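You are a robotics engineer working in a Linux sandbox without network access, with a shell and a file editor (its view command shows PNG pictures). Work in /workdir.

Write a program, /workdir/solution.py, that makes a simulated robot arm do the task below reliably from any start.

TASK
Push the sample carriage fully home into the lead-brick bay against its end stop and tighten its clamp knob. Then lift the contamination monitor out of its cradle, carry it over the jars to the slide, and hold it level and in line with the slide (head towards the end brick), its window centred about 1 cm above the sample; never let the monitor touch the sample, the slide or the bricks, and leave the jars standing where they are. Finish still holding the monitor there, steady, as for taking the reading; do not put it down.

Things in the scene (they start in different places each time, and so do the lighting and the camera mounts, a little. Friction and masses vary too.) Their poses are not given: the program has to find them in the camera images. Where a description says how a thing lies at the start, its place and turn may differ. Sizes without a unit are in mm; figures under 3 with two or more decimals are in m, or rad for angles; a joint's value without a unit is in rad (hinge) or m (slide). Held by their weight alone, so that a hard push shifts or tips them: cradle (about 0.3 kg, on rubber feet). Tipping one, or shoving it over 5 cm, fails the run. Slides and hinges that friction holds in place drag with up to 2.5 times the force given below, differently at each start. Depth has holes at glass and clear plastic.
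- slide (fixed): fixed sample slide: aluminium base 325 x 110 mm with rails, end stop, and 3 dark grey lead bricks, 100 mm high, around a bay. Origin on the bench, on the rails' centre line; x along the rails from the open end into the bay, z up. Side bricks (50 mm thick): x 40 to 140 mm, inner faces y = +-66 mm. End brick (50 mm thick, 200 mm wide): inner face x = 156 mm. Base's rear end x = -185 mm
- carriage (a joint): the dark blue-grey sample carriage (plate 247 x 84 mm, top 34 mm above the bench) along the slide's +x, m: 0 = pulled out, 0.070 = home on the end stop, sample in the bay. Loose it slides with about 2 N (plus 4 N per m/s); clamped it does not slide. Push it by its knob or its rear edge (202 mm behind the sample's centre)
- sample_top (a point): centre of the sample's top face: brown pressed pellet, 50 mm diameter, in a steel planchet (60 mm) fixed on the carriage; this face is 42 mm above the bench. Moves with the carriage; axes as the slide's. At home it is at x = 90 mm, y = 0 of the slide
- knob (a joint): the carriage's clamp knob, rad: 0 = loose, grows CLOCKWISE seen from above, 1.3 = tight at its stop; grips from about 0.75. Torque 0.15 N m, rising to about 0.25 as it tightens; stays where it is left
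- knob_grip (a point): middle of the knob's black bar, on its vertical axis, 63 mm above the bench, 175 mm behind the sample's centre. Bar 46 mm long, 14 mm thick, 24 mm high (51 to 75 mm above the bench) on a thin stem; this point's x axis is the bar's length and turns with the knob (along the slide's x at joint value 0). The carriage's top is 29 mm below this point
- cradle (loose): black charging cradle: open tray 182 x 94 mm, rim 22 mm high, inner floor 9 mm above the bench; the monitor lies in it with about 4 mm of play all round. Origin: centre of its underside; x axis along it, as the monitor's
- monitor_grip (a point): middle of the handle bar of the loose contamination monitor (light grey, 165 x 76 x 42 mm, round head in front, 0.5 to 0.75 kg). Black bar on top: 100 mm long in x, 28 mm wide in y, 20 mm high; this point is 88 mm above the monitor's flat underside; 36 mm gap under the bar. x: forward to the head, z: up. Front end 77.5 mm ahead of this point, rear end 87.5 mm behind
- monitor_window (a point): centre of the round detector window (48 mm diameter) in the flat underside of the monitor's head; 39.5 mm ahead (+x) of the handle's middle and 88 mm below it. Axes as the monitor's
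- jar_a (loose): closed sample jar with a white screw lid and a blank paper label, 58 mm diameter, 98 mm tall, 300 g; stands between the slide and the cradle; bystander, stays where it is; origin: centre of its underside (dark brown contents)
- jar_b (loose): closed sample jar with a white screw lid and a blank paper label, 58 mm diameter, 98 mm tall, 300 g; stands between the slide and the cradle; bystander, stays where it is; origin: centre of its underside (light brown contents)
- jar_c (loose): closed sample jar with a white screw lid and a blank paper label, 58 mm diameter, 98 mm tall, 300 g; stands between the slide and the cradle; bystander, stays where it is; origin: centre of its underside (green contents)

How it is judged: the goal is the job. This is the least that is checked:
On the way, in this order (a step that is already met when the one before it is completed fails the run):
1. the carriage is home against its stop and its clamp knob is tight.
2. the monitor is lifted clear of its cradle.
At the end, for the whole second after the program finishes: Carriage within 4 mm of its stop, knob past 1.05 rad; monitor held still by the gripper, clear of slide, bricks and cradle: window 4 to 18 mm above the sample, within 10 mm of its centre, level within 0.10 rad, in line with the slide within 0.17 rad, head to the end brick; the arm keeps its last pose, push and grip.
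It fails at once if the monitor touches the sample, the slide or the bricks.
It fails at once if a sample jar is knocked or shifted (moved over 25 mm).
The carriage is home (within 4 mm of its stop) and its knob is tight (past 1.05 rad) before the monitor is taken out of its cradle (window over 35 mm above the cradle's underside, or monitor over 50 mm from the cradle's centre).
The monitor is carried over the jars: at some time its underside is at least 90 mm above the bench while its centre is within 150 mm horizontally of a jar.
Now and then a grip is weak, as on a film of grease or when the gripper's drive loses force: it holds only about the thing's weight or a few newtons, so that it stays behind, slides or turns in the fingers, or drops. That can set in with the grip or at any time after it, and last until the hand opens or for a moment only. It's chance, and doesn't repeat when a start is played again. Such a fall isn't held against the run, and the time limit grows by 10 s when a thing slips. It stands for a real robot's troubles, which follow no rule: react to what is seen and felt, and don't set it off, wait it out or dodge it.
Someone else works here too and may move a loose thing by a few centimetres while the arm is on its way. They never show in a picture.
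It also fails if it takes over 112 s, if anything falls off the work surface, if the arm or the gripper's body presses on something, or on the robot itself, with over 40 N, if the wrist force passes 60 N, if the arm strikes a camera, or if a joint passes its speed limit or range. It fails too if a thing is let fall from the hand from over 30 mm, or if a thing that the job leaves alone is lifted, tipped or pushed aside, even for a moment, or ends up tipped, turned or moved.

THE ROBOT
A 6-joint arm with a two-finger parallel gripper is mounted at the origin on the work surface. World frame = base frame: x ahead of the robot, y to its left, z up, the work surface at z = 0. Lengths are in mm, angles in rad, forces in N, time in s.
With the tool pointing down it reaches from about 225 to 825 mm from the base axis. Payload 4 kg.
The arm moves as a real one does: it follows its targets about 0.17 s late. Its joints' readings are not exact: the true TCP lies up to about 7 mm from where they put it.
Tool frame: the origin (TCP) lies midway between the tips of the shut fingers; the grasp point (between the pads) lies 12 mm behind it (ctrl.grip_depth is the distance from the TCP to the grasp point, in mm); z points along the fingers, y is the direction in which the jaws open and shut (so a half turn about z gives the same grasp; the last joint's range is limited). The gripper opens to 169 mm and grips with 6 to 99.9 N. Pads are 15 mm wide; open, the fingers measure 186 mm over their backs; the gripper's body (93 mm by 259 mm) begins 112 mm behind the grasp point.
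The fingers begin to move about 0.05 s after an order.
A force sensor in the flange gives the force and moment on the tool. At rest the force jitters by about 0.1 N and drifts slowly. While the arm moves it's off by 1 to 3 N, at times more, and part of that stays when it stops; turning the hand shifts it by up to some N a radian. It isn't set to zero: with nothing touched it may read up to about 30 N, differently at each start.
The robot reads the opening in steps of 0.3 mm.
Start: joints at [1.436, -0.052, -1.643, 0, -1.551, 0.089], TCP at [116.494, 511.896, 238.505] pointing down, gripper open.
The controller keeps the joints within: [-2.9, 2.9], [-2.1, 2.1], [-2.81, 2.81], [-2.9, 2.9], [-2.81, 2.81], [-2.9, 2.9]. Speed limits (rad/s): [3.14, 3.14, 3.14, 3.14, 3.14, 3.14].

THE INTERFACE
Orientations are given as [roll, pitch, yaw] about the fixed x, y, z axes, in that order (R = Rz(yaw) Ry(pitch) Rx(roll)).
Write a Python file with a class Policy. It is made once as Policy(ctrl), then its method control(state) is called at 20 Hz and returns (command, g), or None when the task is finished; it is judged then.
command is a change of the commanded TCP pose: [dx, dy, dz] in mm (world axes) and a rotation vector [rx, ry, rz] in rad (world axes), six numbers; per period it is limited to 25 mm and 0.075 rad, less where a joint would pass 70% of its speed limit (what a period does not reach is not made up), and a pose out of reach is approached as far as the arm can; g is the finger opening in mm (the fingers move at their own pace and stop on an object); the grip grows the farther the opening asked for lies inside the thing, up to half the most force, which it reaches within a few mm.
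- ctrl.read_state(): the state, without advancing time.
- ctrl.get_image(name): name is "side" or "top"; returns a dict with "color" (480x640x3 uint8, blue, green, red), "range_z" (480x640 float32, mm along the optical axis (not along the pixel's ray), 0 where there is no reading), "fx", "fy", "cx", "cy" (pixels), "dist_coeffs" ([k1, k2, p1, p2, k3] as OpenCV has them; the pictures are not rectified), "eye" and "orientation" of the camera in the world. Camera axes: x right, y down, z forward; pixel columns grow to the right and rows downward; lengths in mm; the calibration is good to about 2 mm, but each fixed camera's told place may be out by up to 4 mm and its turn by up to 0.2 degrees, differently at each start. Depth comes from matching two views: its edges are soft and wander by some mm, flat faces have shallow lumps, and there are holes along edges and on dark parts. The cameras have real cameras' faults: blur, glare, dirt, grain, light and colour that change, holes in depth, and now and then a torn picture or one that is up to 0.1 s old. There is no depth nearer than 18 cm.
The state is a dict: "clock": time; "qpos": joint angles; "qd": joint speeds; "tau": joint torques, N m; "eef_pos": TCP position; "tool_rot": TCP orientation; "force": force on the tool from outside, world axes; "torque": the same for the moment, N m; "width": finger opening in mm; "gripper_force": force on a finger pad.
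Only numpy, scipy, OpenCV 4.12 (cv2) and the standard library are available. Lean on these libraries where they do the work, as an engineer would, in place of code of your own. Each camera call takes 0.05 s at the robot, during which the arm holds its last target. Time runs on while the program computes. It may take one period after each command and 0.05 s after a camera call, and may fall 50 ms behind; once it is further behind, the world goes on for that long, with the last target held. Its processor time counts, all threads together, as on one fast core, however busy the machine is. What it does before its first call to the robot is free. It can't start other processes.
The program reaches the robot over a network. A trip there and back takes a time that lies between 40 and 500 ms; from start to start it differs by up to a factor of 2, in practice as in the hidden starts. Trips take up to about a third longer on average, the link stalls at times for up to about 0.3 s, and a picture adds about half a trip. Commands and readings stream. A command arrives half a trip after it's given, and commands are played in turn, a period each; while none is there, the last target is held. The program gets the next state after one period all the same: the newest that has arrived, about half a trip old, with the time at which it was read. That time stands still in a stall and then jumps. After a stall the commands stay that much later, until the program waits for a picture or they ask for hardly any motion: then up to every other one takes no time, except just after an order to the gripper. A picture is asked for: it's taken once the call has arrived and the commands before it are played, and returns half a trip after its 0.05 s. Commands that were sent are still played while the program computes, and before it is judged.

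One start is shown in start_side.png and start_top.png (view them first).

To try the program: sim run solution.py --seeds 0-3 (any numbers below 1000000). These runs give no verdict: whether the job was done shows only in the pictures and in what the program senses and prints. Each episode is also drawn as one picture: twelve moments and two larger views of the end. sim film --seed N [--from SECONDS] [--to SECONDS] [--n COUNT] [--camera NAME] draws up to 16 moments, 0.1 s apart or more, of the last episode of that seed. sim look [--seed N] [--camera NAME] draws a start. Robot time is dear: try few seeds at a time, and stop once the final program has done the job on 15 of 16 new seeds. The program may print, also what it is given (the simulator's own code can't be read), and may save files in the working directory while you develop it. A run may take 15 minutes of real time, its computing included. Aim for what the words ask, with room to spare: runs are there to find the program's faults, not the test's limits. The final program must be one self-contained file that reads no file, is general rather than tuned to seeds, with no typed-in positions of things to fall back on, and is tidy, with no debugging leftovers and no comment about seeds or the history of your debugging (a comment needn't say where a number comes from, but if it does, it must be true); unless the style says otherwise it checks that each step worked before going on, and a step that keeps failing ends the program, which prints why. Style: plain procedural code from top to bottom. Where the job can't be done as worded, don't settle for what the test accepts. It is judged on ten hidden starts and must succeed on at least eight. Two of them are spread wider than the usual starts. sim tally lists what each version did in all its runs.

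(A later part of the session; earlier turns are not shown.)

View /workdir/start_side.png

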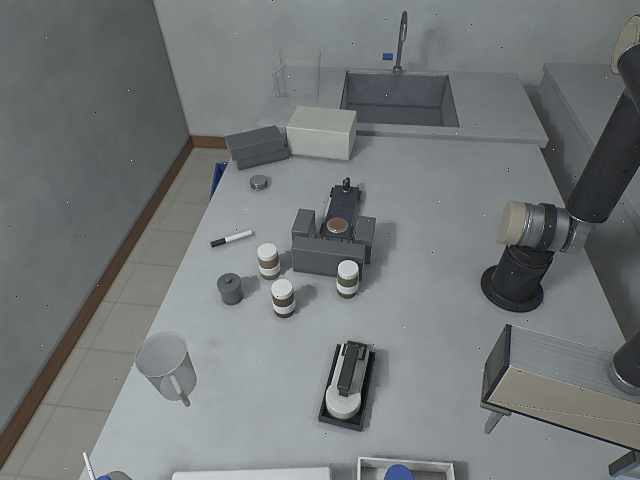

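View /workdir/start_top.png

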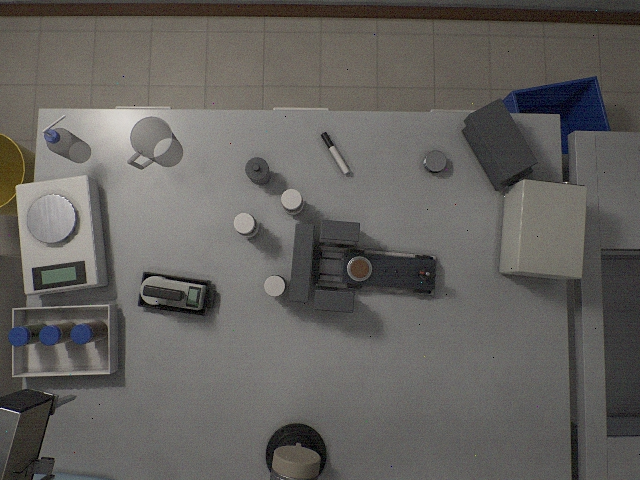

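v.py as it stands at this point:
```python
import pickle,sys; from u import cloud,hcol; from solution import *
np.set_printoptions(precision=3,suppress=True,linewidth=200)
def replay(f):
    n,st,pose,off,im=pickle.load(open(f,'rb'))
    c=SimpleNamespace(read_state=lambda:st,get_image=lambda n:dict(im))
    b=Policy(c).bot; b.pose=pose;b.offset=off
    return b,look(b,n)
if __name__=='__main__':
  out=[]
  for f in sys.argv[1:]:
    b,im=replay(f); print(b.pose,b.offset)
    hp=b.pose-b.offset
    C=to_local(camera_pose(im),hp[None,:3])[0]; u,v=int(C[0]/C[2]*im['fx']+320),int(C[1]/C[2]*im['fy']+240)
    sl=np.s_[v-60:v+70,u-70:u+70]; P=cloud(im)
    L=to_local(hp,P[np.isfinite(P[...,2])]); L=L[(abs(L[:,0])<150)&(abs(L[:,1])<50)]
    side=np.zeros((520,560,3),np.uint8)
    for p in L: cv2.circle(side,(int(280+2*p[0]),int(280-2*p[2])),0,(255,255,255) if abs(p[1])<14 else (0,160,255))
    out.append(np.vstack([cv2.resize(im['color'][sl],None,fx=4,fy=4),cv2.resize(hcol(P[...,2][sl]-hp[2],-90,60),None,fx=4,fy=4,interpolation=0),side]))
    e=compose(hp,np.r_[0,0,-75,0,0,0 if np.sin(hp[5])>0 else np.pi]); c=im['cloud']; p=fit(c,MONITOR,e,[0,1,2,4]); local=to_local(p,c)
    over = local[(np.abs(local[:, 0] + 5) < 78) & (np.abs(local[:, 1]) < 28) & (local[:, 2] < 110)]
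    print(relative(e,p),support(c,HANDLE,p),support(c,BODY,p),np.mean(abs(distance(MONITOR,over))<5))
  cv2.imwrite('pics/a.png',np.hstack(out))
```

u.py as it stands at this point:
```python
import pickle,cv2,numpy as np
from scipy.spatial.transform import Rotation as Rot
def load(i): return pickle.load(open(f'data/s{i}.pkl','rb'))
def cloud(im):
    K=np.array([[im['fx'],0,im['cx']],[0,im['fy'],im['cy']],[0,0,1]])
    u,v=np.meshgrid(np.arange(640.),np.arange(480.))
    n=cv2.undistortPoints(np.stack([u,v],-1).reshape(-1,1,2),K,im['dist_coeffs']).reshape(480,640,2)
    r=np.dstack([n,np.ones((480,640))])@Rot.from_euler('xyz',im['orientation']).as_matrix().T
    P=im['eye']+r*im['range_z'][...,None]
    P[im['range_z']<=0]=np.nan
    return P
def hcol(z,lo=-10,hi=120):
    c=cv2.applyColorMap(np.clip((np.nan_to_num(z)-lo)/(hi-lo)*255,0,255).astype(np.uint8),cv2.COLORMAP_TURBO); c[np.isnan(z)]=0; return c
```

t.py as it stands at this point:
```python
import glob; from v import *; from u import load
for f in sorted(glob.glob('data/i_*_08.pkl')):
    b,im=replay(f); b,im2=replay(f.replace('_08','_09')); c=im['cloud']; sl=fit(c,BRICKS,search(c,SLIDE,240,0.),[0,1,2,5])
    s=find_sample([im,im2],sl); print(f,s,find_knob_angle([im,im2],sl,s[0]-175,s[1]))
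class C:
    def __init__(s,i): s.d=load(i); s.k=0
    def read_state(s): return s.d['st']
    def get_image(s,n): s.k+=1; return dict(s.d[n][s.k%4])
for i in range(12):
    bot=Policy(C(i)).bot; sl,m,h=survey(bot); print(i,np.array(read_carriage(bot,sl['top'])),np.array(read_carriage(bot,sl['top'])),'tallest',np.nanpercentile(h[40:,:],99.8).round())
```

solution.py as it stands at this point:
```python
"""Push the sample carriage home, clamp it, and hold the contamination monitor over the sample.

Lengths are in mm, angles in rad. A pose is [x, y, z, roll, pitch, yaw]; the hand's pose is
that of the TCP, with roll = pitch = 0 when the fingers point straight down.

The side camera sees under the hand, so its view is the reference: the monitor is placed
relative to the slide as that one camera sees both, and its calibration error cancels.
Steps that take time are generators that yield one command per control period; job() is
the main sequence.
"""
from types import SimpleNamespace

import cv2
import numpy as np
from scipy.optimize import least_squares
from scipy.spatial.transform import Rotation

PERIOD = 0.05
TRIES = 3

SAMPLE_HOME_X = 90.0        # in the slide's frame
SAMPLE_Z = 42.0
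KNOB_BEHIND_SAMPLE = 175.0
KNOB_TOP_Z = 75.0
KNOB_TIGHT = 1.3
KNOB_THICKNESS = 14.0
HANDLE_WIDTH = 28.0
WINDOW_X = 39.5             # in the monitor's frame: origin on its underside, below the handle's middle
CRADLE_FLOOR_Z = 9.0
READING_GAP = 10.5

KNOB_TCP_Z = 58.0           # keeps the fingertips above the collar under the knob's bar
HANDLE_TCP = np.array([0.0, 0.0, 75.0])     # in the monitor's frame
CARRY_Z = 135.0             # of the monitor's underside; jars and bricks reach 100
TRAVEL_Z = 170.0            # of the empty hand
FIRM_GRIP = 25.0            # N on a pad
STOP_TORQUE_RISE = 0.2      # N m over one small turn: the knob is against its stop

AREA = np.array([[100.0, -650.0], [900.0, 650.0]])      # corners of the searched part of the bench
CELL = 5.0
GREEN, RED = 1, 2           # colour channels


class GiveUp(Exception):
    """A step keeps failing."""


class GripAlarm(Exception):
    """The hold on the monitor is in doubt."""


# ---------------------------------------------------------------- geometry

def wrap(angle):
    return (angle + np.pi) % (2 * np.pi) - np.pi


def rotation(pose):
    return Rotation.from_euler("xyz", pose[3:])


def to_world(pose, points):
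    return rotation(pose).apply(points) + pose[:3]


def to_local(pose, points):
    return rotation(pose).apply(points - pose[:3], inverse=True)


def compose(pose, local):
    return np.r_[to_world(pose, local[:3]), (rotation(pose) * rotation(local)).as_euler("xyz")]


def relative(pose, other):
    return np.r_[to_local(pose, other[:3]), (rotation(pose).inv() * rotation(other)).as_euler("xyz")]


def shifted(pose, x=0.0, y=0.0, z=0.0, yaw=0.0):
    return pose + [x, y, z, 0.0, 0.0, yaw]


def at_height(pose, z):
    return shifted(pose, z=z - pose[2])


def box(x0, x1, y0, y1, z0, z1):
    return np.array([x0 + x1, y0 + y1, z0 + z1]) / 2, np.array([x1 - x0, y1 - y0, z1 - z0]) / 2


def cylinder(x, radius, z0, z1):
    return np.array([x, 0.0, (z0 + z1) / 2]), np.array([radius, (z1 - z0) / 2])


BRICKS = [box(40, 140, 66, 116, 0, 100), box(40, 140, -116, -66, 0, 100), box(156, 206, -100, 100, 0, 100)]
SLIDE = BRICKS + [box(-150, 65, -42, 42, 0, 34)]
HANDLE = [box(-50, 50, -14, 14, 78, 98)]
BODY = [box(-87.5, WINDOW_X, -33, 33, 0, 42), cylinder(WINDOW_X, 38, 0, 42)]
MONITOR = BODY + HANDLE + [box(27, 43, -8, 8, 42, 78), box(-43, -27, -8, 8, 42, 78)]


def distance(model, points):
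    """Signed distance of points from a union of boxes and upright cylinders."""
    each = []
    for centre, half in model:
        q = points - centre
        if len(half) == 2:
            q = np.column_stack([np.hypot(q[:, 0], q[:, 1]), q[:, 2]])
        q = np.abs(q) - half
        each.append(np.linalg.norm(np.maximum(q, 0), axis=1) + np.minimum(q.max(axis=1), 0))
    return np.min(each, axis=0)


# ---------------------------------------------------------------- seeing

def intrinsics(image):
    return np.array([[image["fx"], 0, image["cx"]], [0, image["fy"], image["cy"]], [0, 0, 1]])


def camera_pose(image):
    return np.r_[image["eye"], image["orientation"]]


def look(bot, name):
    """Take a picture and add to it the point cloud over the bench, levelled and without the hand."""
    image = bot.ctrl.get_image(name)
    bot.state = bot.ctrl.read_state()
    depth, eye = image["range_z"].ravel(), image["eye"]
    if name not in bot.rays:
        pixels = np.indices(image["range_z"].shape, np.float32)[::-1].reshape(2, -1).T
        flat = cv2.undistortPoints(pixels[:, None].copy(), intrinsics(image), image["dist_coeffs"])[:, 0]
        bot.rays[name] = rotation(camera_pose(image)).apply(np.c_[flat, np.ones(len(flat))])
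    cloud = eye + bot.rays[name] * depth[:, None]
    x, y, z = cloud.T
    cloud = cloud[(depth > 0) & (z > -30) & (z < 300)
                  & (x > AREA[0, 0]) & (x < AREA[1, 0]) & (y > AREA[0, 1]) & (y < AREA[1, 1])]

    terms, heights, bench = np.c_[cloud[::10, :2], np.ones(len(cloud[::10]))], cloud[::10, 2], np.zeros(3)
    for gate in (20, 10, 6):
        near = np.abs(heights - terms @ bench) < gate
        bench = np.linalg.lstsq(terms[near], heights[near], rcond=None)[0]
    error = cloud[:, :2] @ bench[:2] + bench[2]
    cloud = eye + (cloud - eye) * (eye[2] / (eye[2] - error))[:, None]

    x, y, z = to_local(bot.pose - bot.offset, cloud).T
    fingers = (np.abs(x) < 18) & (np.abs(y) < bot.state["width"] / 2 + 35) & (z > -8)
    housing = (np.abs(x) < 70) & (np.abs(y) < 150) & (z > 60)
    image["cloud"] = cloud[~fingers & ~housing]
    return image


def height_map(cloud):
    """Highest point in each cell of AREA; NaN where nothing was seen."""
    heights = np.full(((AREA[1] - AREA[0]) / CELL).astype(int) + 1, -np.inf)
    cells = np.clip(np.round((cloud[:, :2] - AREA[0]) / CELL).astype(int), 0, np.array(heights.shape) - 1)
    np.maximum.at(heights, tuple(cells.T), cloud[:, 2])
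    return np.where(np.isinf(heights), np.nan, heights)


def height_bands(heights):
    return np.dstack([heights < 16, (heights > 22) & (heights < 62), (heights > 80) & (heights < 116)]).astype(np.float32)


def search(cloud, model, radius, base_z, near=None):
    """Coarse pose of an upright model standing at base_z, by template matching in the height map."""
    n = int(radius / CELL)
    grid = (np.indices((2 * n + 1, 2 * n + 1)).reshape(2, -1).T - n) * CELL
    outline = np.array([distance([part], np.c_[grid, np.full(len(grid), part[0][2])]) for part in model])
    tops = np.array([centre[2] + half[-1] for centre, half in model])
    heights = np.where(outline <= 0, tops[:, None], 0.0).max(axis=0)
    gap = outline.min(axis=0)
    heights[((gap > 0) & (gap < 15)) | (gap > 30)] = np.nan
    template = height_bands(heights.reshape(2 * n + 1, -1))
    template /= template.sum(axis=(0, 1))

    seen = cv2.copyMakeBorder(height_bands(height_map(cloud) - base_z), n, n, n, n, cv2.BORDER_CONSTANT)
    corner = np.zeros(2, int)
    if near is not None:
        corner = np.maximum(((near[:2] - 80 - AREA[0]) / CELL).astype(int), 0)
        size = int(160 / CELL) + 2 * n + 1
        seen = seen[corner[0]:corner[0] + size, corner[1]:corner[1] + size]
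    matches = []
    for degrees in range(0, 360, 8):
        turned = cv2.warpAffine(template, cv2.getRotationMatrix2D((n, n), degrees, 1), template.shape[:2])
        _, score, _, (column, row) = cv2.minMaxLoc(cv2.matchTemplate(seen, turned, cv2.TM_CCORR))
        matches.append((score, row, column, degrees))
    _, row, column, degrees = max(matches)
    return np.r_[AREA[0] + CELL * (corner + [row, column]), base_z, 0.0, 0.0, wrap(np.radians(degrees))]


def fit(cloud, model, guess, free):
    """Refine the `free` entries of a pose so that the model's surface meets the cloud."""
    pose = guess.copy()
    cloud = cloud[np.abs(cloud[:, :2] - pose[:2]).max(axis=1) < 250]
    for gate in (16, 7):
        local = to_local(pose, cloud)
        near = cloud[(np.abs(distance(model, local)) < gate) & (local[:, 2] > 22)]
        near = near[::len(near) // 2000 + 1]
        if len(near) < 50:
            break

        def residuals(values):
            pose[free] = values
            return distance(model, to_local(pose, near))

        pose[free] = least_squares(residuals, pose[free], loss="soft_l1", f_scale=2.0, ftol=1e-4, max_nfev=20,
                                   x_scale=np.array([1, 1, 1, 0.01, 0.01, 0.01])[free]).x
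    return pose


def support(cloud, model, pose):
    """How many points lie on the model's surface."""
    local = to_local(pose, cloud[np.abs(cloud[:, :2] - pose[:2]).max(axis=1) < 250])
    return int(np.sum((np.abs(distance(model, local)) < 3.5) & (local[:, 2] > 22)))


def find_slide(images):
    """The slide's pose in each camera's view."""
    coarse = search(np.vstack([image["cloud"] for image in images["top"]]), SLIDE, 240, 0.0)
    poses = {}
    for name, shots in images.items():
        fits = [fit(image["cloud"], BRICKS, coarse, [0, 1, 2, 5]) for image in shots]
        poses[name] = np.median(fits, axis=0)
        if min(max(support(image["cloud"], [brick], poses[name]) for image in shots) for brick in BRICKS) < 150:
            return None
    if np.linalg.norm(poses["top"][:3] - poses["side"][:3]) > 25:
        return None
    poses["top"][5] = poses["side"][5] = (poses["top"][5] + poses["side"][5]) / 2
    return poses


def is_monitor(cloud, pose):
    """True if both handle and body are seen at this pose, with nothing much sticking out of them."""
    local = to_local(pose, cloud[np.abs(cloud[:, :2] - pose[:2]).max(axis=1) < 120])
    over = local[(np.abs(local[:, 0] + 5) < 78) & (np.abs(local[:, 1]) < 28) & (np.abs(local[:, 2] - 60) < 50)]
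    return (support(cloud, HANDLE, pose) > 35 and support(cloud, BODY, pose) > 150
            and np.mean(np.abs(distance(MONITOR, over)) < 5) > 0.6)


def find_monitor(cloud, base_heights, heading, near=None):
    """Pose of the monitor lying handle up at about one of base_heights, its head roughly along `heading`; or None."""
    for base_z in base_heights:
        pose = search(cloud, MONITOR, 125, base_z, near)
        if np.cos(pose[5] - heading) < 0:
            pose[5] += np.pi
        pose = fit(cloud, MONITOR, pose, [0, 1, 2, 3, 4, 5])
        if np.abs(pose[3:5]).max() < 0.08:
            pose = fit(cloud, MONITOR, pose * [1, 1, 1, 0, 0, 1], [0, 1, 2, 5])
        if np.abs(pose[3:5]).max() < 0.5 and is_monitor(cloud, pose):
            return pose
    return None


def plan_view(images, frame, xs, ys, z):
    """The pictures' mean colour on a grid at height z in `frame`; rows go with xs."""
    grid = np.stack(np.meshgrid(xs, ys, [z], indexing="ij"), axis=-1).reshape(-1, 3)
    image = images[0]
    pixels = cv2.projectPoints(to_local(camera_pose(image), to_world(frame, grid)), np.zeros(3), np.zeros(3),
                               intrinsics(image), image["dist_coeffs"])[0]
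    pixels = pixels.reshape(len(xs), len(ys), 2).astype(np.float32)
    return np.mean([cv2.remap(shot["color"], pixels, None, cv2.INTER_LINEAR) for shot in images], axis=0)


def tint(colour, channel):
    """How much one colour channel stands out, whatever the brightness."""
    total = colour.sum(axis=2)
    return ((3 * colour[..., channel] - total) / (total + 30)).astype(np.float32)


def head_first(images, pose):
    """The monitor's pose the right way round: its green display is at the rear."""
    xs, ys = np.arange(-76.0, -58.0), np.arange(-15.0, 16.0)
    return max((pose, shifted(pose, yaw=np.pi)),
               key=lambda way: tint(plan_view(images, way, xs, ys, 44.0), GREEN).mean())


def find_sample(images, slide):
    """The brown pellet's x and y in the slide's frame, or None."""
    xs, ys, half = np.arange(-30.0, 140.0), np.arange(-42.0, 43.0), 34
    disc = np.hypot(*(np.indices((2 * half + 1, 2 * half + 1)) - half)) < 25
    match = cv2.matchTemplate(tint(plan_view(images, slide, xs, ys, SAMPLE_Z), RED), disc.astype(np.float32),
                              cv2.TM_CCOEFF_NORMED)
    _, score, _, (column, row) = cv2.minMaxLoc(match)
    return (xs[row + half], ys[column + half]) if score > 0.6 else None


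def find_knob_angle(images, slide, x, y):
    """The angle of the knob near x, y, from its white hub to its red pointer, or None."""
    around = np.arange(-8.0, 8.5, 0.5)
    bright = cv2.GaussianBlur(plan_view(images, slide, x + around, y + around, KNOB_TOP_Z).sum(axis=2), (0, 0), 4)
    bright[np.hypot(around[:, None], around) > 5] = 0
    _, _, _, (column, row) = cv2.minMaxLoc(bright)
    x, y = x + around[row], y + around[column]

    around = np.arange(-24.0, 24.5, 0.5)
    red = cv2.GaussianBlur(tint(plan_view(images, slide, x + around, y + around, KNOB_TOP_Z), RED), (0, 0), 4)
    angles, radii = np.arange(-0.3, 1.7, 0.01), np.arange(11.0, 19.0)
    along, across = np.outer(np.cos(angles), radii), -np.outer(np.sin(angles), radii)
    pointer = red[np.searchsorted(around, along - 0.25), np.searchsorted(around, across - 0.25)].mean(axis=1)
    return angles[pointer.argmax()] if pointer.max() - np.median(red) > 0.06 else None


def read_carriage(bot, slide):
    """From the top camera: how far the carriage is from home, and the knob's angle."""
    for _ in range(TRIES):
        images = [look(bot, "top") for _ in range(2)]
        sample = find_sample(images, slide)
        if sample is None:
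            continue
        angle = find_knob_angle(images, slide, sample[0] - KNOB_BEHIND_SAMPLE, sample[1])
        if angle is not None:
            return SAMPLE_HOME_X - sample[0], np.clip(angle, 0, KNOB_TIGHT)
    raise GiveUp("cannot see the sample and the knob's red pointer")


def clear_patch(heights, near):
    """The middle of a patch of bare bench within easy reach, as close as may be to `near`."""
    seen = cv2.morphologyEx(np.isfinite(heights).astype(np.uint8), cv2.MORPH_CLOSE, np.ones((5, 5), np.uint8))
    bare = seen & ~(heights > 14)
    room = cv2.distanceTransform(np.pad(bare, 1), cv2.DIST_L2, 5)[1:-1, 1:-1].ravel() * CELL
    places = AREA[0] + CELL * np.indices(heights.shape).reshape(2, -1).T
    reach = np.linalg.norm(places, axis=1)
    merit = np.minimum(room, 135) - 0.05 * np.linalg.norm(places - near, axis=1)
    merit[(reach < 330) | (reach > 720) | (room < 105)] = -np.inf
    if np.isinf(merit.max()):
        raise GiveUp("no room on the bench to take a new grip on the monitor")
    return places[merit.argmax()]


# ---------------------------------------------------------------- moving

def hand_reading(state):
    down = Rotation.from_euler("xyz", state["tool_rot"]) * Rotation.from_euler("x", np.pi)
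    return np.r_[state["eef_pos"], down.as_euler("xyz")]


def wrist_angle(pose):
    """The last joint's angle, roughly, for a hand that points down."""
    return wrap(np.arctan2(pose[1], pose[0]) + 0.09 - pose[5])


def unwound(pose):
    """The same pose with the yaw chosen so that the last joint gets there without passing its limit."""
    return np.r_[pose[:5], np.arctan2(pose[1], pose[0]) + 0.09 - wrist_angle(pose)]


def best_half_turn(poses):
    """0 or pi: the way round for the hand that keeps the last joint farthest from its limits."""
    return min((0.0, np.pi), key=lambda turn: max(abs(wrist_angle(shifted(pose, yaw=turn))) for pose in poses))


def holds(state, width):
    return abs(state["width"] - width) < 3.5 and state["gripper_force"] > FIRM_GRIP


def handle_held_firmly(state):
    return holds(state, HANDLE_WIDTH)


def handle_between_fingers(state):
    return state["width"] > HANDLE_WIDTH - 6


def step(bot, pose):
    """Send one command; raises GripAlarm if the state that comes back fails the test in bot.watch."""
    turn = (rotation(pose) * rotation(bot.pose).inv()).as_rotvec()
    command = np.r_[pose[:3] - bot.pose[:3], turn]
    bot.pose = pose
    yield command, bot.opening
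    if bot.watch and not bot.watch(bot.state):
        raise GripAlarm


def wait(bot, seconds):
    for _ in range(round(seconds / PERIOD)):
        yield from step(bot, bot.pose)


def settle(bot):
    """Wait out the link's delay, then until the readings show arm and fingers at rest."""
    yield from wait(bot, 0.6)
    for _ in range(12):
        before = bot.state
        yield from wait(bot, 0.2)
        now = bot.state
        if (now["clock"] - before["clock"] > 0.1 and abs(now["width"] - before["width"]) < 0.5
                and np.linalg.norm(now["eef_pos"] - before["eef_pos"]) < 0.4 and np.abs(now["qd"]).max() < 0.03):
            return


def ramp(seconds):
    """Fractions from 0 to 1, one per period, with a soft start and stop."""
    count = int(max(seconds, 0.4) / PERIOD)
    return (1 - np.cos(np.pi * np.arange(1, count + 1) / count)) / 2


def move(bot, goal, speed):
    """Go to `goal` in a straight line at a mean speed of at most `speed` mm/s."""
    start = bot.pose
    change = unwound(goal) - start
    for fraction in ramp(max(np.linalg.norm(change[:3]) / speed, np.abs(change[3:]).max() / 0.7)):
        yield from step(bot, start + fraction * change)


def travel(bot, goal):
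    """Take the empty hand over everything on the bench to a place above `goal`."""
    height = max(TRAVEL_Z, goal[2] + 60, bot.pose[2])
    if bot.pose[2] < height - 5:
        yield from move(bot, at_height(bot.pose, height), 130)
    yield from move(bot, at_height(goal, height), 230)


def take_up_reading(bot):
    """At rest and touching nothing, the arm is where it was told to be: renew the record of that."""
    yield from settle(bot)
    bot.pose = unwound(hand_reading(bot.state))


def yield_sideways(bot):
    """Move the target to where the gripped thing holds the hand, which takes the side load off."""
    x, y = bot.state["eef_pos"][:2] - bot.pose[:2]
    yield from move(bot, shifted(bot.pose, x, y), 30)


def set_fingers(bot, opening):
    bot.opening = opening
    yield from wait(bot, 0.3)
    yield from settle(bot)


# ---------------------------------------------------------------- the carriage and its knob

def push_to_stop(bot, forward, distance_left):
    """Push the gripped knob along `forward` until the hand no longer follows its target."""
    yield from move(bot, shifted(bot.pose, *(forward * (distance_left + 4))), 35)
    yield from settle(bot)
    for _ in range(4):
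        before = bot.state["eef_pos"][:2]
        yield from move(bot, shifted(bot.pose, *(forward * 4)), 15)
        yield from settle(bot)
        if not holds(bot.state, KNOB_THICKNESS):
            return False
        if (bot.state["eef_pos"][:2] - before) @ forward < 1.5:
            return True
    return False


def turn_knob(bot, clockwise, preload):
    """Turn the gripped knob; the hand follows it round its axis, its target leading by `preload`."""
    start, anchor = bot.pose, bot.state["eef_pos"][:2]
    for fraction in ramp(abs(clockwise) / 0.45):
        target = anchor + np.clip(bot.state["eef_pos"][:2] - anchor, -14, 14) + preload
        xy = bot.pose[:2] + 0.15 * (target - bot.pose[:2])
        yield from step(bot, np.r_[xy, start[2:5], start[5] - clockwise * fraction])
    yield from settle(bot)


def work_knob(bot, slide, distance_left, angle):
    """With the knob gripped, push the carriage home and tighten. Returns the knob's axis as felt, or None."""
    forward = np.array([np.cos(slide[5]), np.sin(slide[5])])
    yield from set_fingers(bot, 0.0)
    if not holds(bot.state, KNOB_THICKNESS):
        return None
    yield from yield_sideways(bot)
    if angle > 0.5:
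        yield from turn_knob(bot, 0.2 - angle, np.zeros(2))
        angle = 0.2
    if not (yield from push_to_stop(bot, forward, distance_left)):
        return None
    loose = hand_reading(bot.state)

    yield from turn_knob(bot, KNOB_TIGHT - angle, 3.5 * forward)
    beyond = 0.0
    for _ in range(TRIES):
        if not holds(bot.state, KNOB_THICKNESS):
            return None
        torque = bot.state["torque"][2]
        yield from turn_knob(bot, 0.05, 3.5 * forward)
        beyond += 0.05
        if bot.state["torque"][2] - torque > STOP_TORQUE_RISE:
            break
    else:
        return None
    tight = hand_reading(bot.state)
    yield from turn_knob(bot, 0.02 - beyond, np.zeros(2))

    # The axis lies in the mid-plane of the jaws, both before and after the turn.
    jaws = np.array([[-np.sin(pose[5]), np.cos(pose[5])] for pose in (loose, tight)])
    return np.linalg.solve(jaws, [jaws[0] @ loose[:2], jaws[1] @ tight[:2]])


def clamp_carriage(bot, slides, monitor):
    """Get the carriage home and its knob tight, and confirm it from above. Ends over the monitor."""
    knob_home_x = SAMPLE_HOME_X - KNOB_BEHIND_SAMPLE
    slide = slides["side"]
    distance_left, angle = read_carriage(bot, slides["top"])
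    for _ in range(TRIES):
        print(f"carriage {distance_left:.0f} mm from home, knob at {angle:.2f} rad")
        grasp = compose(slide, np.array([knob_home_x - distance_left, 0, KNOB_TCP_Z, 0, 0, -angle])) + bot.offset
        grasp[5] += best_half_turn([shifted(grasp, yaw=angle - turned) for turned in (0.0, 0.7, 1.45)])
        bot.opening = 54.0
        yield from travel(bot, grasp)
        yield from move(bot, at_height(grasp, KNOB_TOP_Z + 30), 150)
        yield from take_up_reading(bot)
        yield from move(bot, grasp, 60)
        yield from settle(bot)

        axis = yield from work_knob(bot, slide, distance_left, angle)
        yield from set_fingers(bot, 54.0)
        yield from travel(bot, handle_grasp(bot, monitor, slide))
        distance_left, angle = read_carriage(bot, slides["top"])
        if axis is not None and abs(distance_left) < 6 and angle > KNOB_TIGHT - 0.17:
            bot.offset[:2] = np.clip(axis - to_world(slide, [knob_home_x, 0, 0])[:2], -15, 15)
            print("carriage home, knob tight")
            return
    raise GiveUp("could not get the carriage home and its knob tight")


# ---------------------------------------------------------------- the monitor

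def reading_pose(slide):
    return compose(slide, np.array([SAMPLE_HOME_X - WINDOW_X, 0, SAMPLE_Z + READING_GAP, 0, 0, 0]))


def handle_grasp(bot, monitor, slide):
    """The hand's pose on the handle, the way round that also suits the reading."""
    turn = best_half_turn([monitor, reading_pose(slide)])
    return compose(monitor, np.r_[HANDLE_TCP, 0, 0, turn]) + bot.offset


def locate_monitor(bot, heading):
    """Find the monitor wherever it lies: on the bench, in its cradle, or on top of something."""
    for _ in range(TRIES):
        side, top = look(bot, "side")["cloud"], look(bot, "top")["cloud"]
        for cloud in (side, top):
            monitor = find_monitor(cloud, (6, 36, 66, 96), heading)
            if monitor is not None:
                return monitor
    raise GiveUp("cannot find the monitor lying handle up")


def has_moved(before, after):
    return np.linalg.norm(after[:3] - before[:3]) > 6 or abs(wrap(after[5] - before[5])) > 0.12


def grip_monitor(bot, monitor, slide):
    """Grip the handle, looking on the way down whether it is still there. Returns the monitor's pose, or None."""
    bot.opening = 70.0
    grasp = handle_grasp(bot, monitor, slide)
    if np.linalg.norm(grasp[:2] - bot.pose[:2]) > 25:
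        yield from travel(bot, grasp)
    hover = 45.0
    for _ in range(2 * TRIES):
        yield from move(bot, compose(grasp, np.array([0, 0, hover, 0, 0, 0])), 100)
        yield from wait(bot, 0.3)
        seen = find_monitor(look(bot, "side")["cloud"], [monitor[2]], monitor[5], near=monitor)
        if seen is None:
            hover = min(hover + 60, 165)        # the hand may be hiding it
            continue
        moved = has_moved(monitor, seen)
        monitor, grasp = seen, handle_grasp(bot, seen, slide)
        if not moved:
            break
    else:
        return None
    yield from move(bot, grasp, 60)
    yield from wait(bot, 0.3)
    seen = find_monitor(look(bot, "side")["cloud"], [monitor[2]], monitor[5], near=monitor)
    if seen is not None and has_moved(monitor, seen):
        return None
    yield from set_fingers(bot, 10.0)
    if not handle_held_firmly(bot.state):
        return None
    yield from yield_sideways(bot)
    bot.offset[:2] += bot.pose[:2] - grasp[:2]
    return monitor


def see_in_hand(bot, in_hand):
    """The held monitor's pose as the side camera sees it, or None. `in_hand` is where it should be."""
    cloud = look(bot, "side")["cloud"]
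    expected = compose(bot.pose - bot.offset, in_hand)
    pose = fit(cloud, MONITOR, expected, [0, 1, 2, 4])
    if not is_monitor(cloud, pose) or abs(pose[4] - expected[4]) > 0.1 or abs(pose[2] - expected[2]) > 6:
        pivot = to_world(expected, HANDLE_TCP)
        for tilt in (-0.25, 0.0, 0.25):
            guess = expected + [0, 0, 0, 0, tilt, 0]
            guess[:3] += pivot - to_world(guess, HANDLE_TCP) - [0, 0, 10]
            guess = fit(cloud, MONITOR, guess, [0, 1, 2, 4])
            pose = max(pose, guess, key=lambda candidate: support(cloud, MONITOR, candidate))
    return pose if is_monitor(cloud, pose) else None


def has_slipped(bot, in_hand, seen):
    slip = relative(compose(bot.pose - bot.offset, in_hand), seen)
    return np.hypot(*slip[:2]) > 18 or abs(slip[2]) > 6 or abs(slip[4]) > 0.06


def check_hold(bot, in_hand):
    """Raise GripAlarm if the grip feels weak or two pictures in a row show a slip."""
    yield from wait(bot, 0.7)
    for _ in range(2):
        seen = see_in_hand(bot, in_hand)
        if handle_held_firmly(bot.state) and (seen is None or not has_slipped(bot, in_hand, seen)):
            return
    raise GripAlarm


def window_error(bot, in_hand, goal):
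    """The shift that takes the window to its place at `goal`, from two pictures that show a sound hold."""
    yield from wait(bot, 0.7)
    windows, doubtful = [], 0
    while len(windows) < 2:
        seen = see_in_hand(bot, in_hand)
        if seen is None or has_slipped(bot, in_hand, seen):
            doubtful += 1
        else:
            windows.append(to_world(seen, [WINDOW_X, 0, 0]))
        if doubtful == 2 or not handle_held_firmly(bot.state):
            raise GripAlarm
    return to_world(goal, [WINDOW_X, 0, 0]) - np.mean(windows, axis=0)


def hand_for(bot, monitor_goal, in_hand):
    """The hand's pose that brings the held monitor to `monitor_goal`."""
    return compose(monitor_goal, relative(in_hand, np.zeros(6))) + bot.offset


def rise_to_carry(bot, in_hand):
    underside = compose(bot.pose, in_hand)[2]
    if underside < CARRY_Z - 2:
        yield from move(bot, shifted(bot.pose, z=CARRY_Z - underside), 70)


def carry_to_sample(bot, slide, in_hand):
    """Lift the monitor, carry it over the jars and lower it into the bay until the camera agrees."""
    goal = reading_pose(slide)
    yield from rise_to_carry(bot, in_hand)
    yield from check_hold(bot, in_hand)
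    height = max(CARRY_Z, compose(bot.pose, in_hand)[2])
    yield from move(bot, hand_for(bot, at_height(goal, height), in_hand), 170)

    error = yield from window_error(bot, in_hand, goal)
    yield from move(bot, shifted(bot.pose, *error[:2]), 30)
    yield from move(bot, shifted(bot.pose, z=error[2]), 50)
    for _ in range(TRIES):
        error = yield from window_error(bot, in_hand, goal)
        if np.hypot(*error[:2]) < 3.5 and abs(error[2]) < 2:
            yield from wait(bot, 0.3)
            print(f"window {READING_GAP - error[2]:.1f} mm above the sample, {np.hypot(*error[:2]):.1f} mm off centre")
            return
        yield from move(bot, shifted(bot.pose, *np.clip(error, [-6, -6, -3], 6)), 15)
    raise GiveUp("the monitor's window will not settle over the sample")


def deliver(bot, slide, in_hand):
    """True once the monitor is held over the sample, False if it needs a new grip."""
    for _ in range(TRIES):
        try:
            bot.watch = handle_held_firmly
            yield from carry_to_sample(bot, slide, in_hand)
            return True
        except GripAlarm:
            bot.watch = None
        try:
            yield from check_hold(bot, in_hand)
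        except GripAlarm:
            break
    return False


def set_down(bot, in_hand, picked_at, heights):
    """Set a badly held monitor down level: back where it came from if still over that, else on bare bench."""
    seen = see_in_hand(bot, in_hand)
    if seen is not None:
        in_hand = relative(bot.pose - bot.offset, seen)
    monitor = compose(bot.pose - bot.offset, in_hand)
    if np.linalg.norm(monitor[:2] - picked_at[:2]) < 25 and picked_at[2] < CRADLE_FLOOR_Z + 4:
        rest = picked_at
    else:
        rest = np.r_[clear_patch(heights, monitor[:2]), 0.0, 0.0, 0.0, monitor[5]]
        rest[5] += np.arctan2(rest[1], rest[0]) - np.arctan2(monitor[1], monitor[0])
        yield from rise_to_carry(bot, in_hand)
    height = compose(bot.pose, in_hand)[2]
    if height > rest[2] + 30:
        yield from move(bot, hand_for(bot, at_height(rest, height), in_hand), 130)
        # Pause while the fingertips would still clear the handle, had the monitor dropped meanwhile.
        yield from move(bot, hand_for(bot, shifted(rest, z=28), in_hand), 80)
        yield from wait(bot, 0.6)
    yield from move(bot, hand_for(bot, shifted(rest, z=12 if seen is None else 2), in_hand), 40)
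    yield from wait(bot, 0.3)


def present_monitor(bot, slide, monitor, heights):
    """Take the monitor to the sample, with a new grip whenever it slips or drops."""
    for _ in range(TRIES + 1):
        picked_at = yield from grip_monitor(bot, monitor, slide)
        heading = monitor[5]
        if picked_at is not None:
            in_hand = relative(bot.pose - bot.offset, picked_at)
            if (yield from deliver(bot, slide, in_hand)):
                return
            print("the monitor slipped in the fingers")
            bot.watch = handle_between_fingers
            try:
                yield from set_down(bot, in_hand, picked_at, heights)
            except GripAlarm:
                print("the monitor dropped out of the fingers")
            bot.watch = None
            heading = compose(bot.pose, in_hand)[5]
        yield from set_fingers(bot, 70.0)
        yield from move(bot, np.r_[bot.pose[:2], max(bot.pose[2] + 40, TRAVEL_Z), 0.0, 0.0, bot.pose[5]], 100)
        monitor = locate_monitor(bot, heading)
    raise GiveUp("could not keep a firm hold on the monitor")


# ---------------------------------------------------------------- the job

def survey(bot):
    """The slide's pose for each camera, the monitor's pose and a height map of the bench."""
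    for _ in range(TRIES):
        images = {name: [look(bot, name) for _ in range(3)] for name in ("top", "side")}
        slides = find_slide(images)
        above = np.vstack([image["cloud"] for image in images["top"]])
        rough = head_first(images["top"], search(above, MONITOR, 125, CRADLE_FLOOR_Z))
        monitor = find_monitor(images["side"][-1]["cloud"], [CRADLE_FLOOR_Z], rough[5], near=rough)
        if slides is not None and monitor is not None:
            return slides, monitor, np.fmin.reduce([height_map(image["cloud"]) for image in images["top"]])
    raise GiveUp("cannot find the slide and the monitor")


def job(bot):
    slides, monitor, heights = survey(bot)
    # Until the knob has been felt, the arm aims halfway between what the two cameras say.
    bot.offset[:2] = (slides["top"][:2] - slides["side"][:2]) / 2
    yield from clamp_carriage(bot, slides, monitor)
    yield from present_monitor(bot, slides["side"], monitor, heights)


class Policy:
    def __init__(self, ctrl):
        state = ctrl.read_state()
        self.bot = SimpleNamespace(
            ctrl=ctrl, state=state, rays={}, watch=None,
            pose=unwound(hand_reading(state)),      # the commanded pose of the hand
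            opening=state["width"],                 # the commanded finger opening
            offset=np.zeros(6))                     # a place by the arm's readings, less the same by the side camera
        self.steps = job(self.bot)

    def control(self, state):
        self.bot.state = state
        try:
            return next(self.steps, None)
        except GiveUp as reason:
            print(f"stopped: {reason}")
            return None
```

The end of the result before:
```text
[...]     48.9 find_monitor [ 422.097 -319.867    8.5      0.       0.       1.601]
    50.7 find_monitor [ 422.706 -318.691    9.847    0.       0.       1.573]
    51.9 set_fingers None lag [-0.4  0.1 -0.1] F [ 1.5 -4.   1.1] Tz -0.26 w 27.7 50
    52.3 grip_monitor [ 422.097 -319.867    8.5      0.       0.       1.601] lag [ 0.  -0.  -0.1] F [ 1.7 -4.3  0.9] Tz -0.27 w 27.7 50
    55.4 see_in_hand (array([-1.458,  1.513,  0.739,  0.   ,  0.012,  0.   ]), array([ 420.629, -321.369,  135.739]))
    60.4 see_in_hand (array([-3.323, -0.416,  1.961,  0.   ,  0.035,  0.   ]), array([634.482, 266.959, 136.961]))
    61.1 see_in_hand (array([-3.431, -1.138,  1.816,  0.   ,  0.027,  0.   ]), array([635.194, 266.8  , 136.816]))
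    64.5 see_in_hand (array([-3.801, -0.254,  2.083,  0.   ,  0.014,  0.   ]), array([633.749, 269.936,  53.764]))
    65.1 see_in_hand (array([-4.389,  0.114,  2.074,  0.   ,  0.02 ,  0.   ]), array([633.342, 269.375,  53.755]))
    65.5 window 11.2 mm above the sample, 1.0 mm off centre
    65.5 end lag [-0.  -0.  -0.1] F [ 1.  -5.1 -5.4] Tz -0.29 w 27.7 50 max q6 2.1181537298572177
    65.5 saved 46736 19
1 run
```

```bash
cd /workdir; cat > t.py <<'E'
import glob; from v import *; import solution as S
D=[]
for f in sorted(glob.glob('data/i_*_08.pkl')):
    if '46736' in f: continue
    b,im=replay(f); b,im2=replay(f.replace('_08','_09')); c=im['cloud']; sl=fit(c,BRICKS,search(c,SLIDE,240,0.),[0,1,2,5]); D.append(([im,im2],sl))
def t2(colour,ch):
    total=colour.sum(axis=2); return ((3*colour[...,ch]-total)/total.mean()).astype(np.float32)
for T in (tint,t2):
    S.tint=T; R=[]
    for ims,sl in D:
        s=find_sample(ims,sl); x,y=s[0]-175,s[1]
        a=np.arange(-24.,24.5,.5); red=cv2.GaussianBlur(T(plan_view(ims,sl,x+a,y+a,75),2),(0,0),4); r,c=np.unravel_index(red.argmax(),red.shape)
        R.append([s[0],find_knob_angle(ims,sl,x,y),np.arctan2(-a[c],a[r]),red.max()-np.median(red)])
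    print(np.array(R).T)
E
python3 t.py
```

```text
[[92.    89.    90.    93.    92.    90.    91.    89.    89.    89.    90.   ]
 [ 1.38   1.17   1.22   1.52   1.22   1.16   1.25   1.25   1.43   1.39   1.27 ]
 [ 1.302  1.268  1.274  1.446  1.31   1.138  1.317  1.249  1.352  1.31   1.302]
 [ 0.381  0.3    0.245  0.307  0.218  0.251  0.326  0.41   0.317  0.356  0.424]]
[[92.    88.    90.    93.    92.    90.    91.    88.    89.    89.    90.   ]
 [ 1.38   1.25   1.23   1.39   1.25   1.25   1.26   1.25   1.38   1.38   1.27 ]
 [ 1.302  1.24   1.3    1.349  1.334  1.238  1.317  1.228  1.283  1.302  1.292]
 [ 0.603  0.472  0.303  0.394  0.228  0.306  0.463  0.673  0.503  0.58   0.66 ]]
```

```bash
cd /workdir; python3 - <<'E'
s=open('solution.py').read()
def rep(a,b):
    global s
    assert s.count(a)==1,a; s=s.replace(a,b)
i=s.index('    """The angle of the knob near'); j=s.index('    around = np.arange(-24.0')
s=s[:i]+'    """The angle of the knob whose axis is at x, y, from its red pointer, or None."""\n'+s[j:]
rep('/ (total + 30))','/ (total + 2 * total.mean()))')
rep('np.median(red) > 0.06','np.median(red) > 0.03')
rep('How much one colour channel stands out, whatever the brightness.','How much one colour channel stands out, relative to the brightness.')
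rep('''    for _ in range(TRIES):
        if not holds(bot.state, KNOB_THICKNESS):''','''    for _ in range(4):
        if not holds(bot.state, KNOB_THICKNESS):''')
open('solution.py','w').write(s)
E
cat > t.py <<'E'
import glob; from v import *; from u import load
R=[]
def con(ims,sl,s):
    a=np.arange(-24.,24.5,.5); red=cv2.GaussianBlur(tint(plan_view(ims,sl,s[0]-175+a,s[1]+a,75),2),(0,0),4); return red.max()-np.median(red)
for f in sorted(glob.glob('data/i_*_08.pkl')):
    b,im=replay(f); b,im2=replay(f.replace('_08','_09')); c=im['cloud']; sl=fit(c,BRICKS,search(c,SLIDE,240,0.),[0,1,2,5])
    s=find_sample([im,im2],sl); R.append([s[0],find_knob_angle([im,im2],sl,s[0]-175,s[1]),con([im,im2],sl,s)])
print(np.array(R).T)
class C:
    def __init__(s,i): s.d=load(i); s.k=0
    def read_state(s): return s.d['st']
    def get_image(s,n): s.k+=1; return dict(s.d[n][s.k%4])
for i in range(12):
    bot=Policy(C(i)).bot; sl,m,h=survey(bot); ims=[look(bot,'top') for _ in 'ab']; print(i,np.array(read_carriage(bot,sl['top'])),m[5].round(2),con(ims,sl['top'],find_sample(ims,sl['top'])))
E
python3 t.py
mk(){ (cat solution.py dev_tail.py; echo "FAULT='$1'; FAR=${2:-60}"; cat fault_tail.py) > f_$1.py; };mk drop 130; mk nudge
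F='-e printed -e rise_to -e find_knob -e turn_knob'
sim run f_drop.py --seeds 18-19 | grep -v $F; sim run f_nudge.py --seeds 20 | grep -v $F
```

```text
[[92.    89.    90.    93.    92.    90.    91.    89.    89.    89.    90.    89.   ]
 [ 1.27   1.28   1.28   1.39   1.36   1.22   1.36   1.26   1.32   1.27   1.27   0.41 ]
 [ 0.178  0.139  0.096  0.121  0.077  0.096  0.141  0.197  0.147  0.167  0.198  0.169]]
0 [70.    0.18] 2.14 0.12818973
1 [44.    0.12] 1.26 0.14802805
2 [51.    0.18] 1.35 0.18607974
3 [48.    0.19] 1.3 0.17399365
4 [39.    0.26] 0.89 0.1407047
5 [50.  0.] 0.7 0.16893196
6 [55.    0.18] 2.02 0.19003004
7 [42.   0.3] 1.63 0.12225785
8 [41.   0.3] 1.4 0.18134381
9 [66.    0.18] 1.32 0.20720762
10 [62.    0.18] 0.8 0.09793347
11 [49.    0.18] 1.84 0.14301841
seed 18: ran (57.43 s, 12.93 s of it while the program computed)
  peaks (forces smoothed over 0.04 s; joint_speed as a share of its limit): {'wrist_N': 17.27, 'joint_speed': 0.38}
    2.9 find_monitor [561.583 223.001   9.748   0.      0.      1.311]
    5.0 read_carriage [42.    0.19]
    5.0 carriage 42 mm from home, knob at 0.19 rad
    14.3 set_fingers None lag [ 6.3 -0.7 -0.1] F [11.7 -2.  -1.2] Tz -0.03 w 13.9 50
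    18.0 push_to_stop True lag [-1.4 -7.8 -0.2] F [  5.8 -11.3  -1.5] Tz 0.01 w 13.9 50
    24.7 set_fingers None lag [-1.6  1.8 -0.9] F [ 3.9  1.4 -0.4] Tz -0.01 w 54.0 0
    29.3 read_carriage [-2.   1.3]
    29.3 carriage home, knob tight
    29.3 clamp_carriage (array([ 4.053, -8.015]), array([-0.759, -4.694]))
    30.5 find_monitor [561.805 223.602  10.224   0.     -0.      1.298]
    32.1 find_monitor [561.585 223.941  10.41    0.     -0.      1.304]
    33.3 set_fingers None lag [-1.1 -0.1 -0.1] F [-0.8 -0.3  2.6] Tz 0.15 w 27.7 50
    33.8 grip_monitor [561.805 223.602  10.224   0.     -0.      1.298] lag [ 0.   0.  -0.1] F [-0.7  0.1  2.5] Tz 0.2 w 27.7 50
    36.7 see_in_hand (array([ 0.084, -1.41 , -0.718,  0.   ,  0.014,  0.   ]), array([563.186, 223.302, 134.282]))
    37.7 FAULT drop
    39.4 see_in_hand None
    39.9 see_in_hand None
    39.9 the monitor slipped in the fingers
    40.5 see_in_hand None
    40.7 the monitor dropped out of the fingers
    41.8 set_fingers None lag [-0.1  0.1 -0.5] F [ 0.4 -0.4 -0.3] Tz 0.03 w 69.9 0
    43.1 find_monitor None
    43.1 find_monitor None
    47.8 find_monitor None
    47.8 find_monitor None
    52.3 find_monitor None
    52.3 find_monitor None
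    52.3 stopped: cannot find the monitor lying handle up
    52.3 end lag [-0.1  0.1 -0.1] F [ 0.3 -0.5 -0.1] Tz 0.01 w 69.9 0 max q6 1.8375842183613231
    52.3 saved 44830 22
seed 19: ran (58.58 s, 12.88 s of it while the program computed)
  peaks (forces smoothed over 0.04 s; joint_speed as a share of its limit): {'wrist_N': 22.44, 'joint_speed': 0.42}
    3.2 find_monitor [418.532 196.627   9.099   0.      0.      1.789]
    5.4 read_carriage [49.    0.18]
    5.4 carriage 49 mm from home, knob at 0.18 rad
    13.8 set_fingers None lag [ 1.7 -0.2 -0.2] F [ 4.4 -3.6 -2.4] Tz 0.0 w 13.9 50
    17.7 push_to_stop True lag [-1.  -5.2 -0.2] F [  6.1 -10.9  -5.8] Tz 0.11 w 13.9 50
    24.8 set_fingers None lag [-0.3  0.  -0.3] F [ 1.4 -1.1 -0.6] Tz 0.1 w 54.0 0
    29.3 read_carriage [-2.    1.27]
    29.3 carriage home, knob tight
    29.3 clamp_carriage (array([-1.828, -0.899]), array([-4.205,  3.699]))
    30.5 find_monitor [418.132 195.94    9.008  -0.      0.      1.808]
    32.3 find_monitor [418.627 196.636   9.643   0.      0.      1.804]
    33.5 set_fingers None lag [ 0.3  0.1 -0.3] F [ 1.6  1.9 -2.5] Tz -0.09 w 27.5 50
    34.0 grip_monitor [418.132 195.94    9.008  -0.      0.      1.808] lag [-0.3 -0.2 -0.3] F [ 1.8  1.6 -2.2] Tz -0.1 w 27.5 50
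    37.0 see_in_hand (array([-0.779,  2.644,  0.845,  0.   ,  0.024,  0.   ]), array([415.745, 194.562, 135.845]))
    37.9 FAULT drop
    39.7 see_in_hand None
    40.4 see_in_hand None
    40.4 the monitor slipped in the fingers
    41.1 see_in_hand None
    41.3 the monitor dropped out of the fingers
    42.4 set_fingers None lag [-0.1  0.3 -0.2] F [ 0.4  0.8 -0.7] Tz -0.05 w 69.9 0
    43.9 find_monitor None
    43.9 find_monitor None
    48.7 find_monitor None
    48.7 find_monitor None
    53.5 find_monitor None
    53.5 find_monitor None
    53.5 stopped: cannot find the monitor lying handle up
    53.5 end lag [-0.1  0.1 -0.2] F [-0.1  0.2 -0.8] Tz -0.03 w 69.9 0 max q6 1.7919866181492403
    53.5 saved 46077 22
seed 18 drawn, picture: /workdir/pics/film_36_18.png
seed 19 drawn, picture: /workdir/pics/film_36_19.png
2 run
seed 20: ran (45.67 s, 1.68 s of it while the program computed)
  peaks (forces smoothed over 0.04 s; joint_speed as a share of its limit): {'wrist_N': 17.48, 'joint_speed': 0.5}
    2.1 find_monitor [619.936 224.383   9.52   -0.     -0.      1.896]
    4.0 read_carriage [67.  0.]
    4.0 carriage 67 mm from home, knob at 0.00 rad
    12.9 set_fingers None lag [-0.2 -0.  -0.1] F [-2.6  0.1  0.9] Tz -0.08 w 13.9 50
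    17.4 push_to_stop True lag [ 0.9 -6.7 -0.1] F [  8.9 -13.9  -5.8] Tz -0.05 w 13.9 50
    24.5 set_fingers None lag [-0.6  0.7 -0.2] F [ 6.7 -1.9 -0.1] Tz 0.29 w 54.0 0
    28.7 read_carriage [-1.   1.3]
    28.7 carriage home, knob tight
    28.7 clamp_carriage (array([-2.518,  0.673]), array([-6.155, -1.201]))
    29.8 find_monitor [620.121 224.311   9.755  -0.      0.      1.88 ]
    31.3 find_monitor [620.401 224.117   9.593  -0.      0.      1.896]
    32.5 set_fingers None lag [ 0.1 -0.1 -0.4] F [  9.1 -10.6  -1.5] Tz 0.22 w 27.5 50
    32.9 grip_monitor [620.121 224.311   9.755  -0.      0.      1.88 ] lag [-0.2 -0.1 -0.4] F [  9.2 -10.5  -1.5] Tz 0.24 w 27.5 50
    35.8 see_in_hand (array([-0.872,  4.015, -0.163,  0.   , -0.006,  0.   ]), array([616.563, 222.258, 134.837]))
    37.6 FAULT nudge
    39.7 see_in_hand (array([ 1.562,  2.802,  0.026,  0.   , -0.007,  0.   ]), array([ 477.342, -229.557,  135.026]))
    40.1 see_in_hand (array([ 0.855,  2.575,  0.693,  0.   , -0.   , -0.   ]), array([ 477.583, -230.259,  135.693]))
    43.4 see_in_hand (array([0.845, 3.146, 0.254, 0.   , 0.004, 0.   ]), array([ 479.726, -231.432,   52.098]))
    43.8 see_in_hand (array([ 0.642,  1.9  ,  0.394, -0.   ,  0.018,  0.   ]), array([ 480.976, -231.61 ,   52.238]))
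    44.1 window 9.9 mm above the sample, 0.5 mm off centre
    44.1 end lag [-0.1 -0.  -0.1] F [  4.6 -13.   -4.7] Tz 0.13 w 27.5 50 max q6 2.2552226070416728
    44.1 saved 46052 17
seed 20 drawn, picture: /workdir/pics/film_37_20.png
1 run
```

View /workdir/pics/film_36_18.png

View /workdir/pics/film_36_19.png

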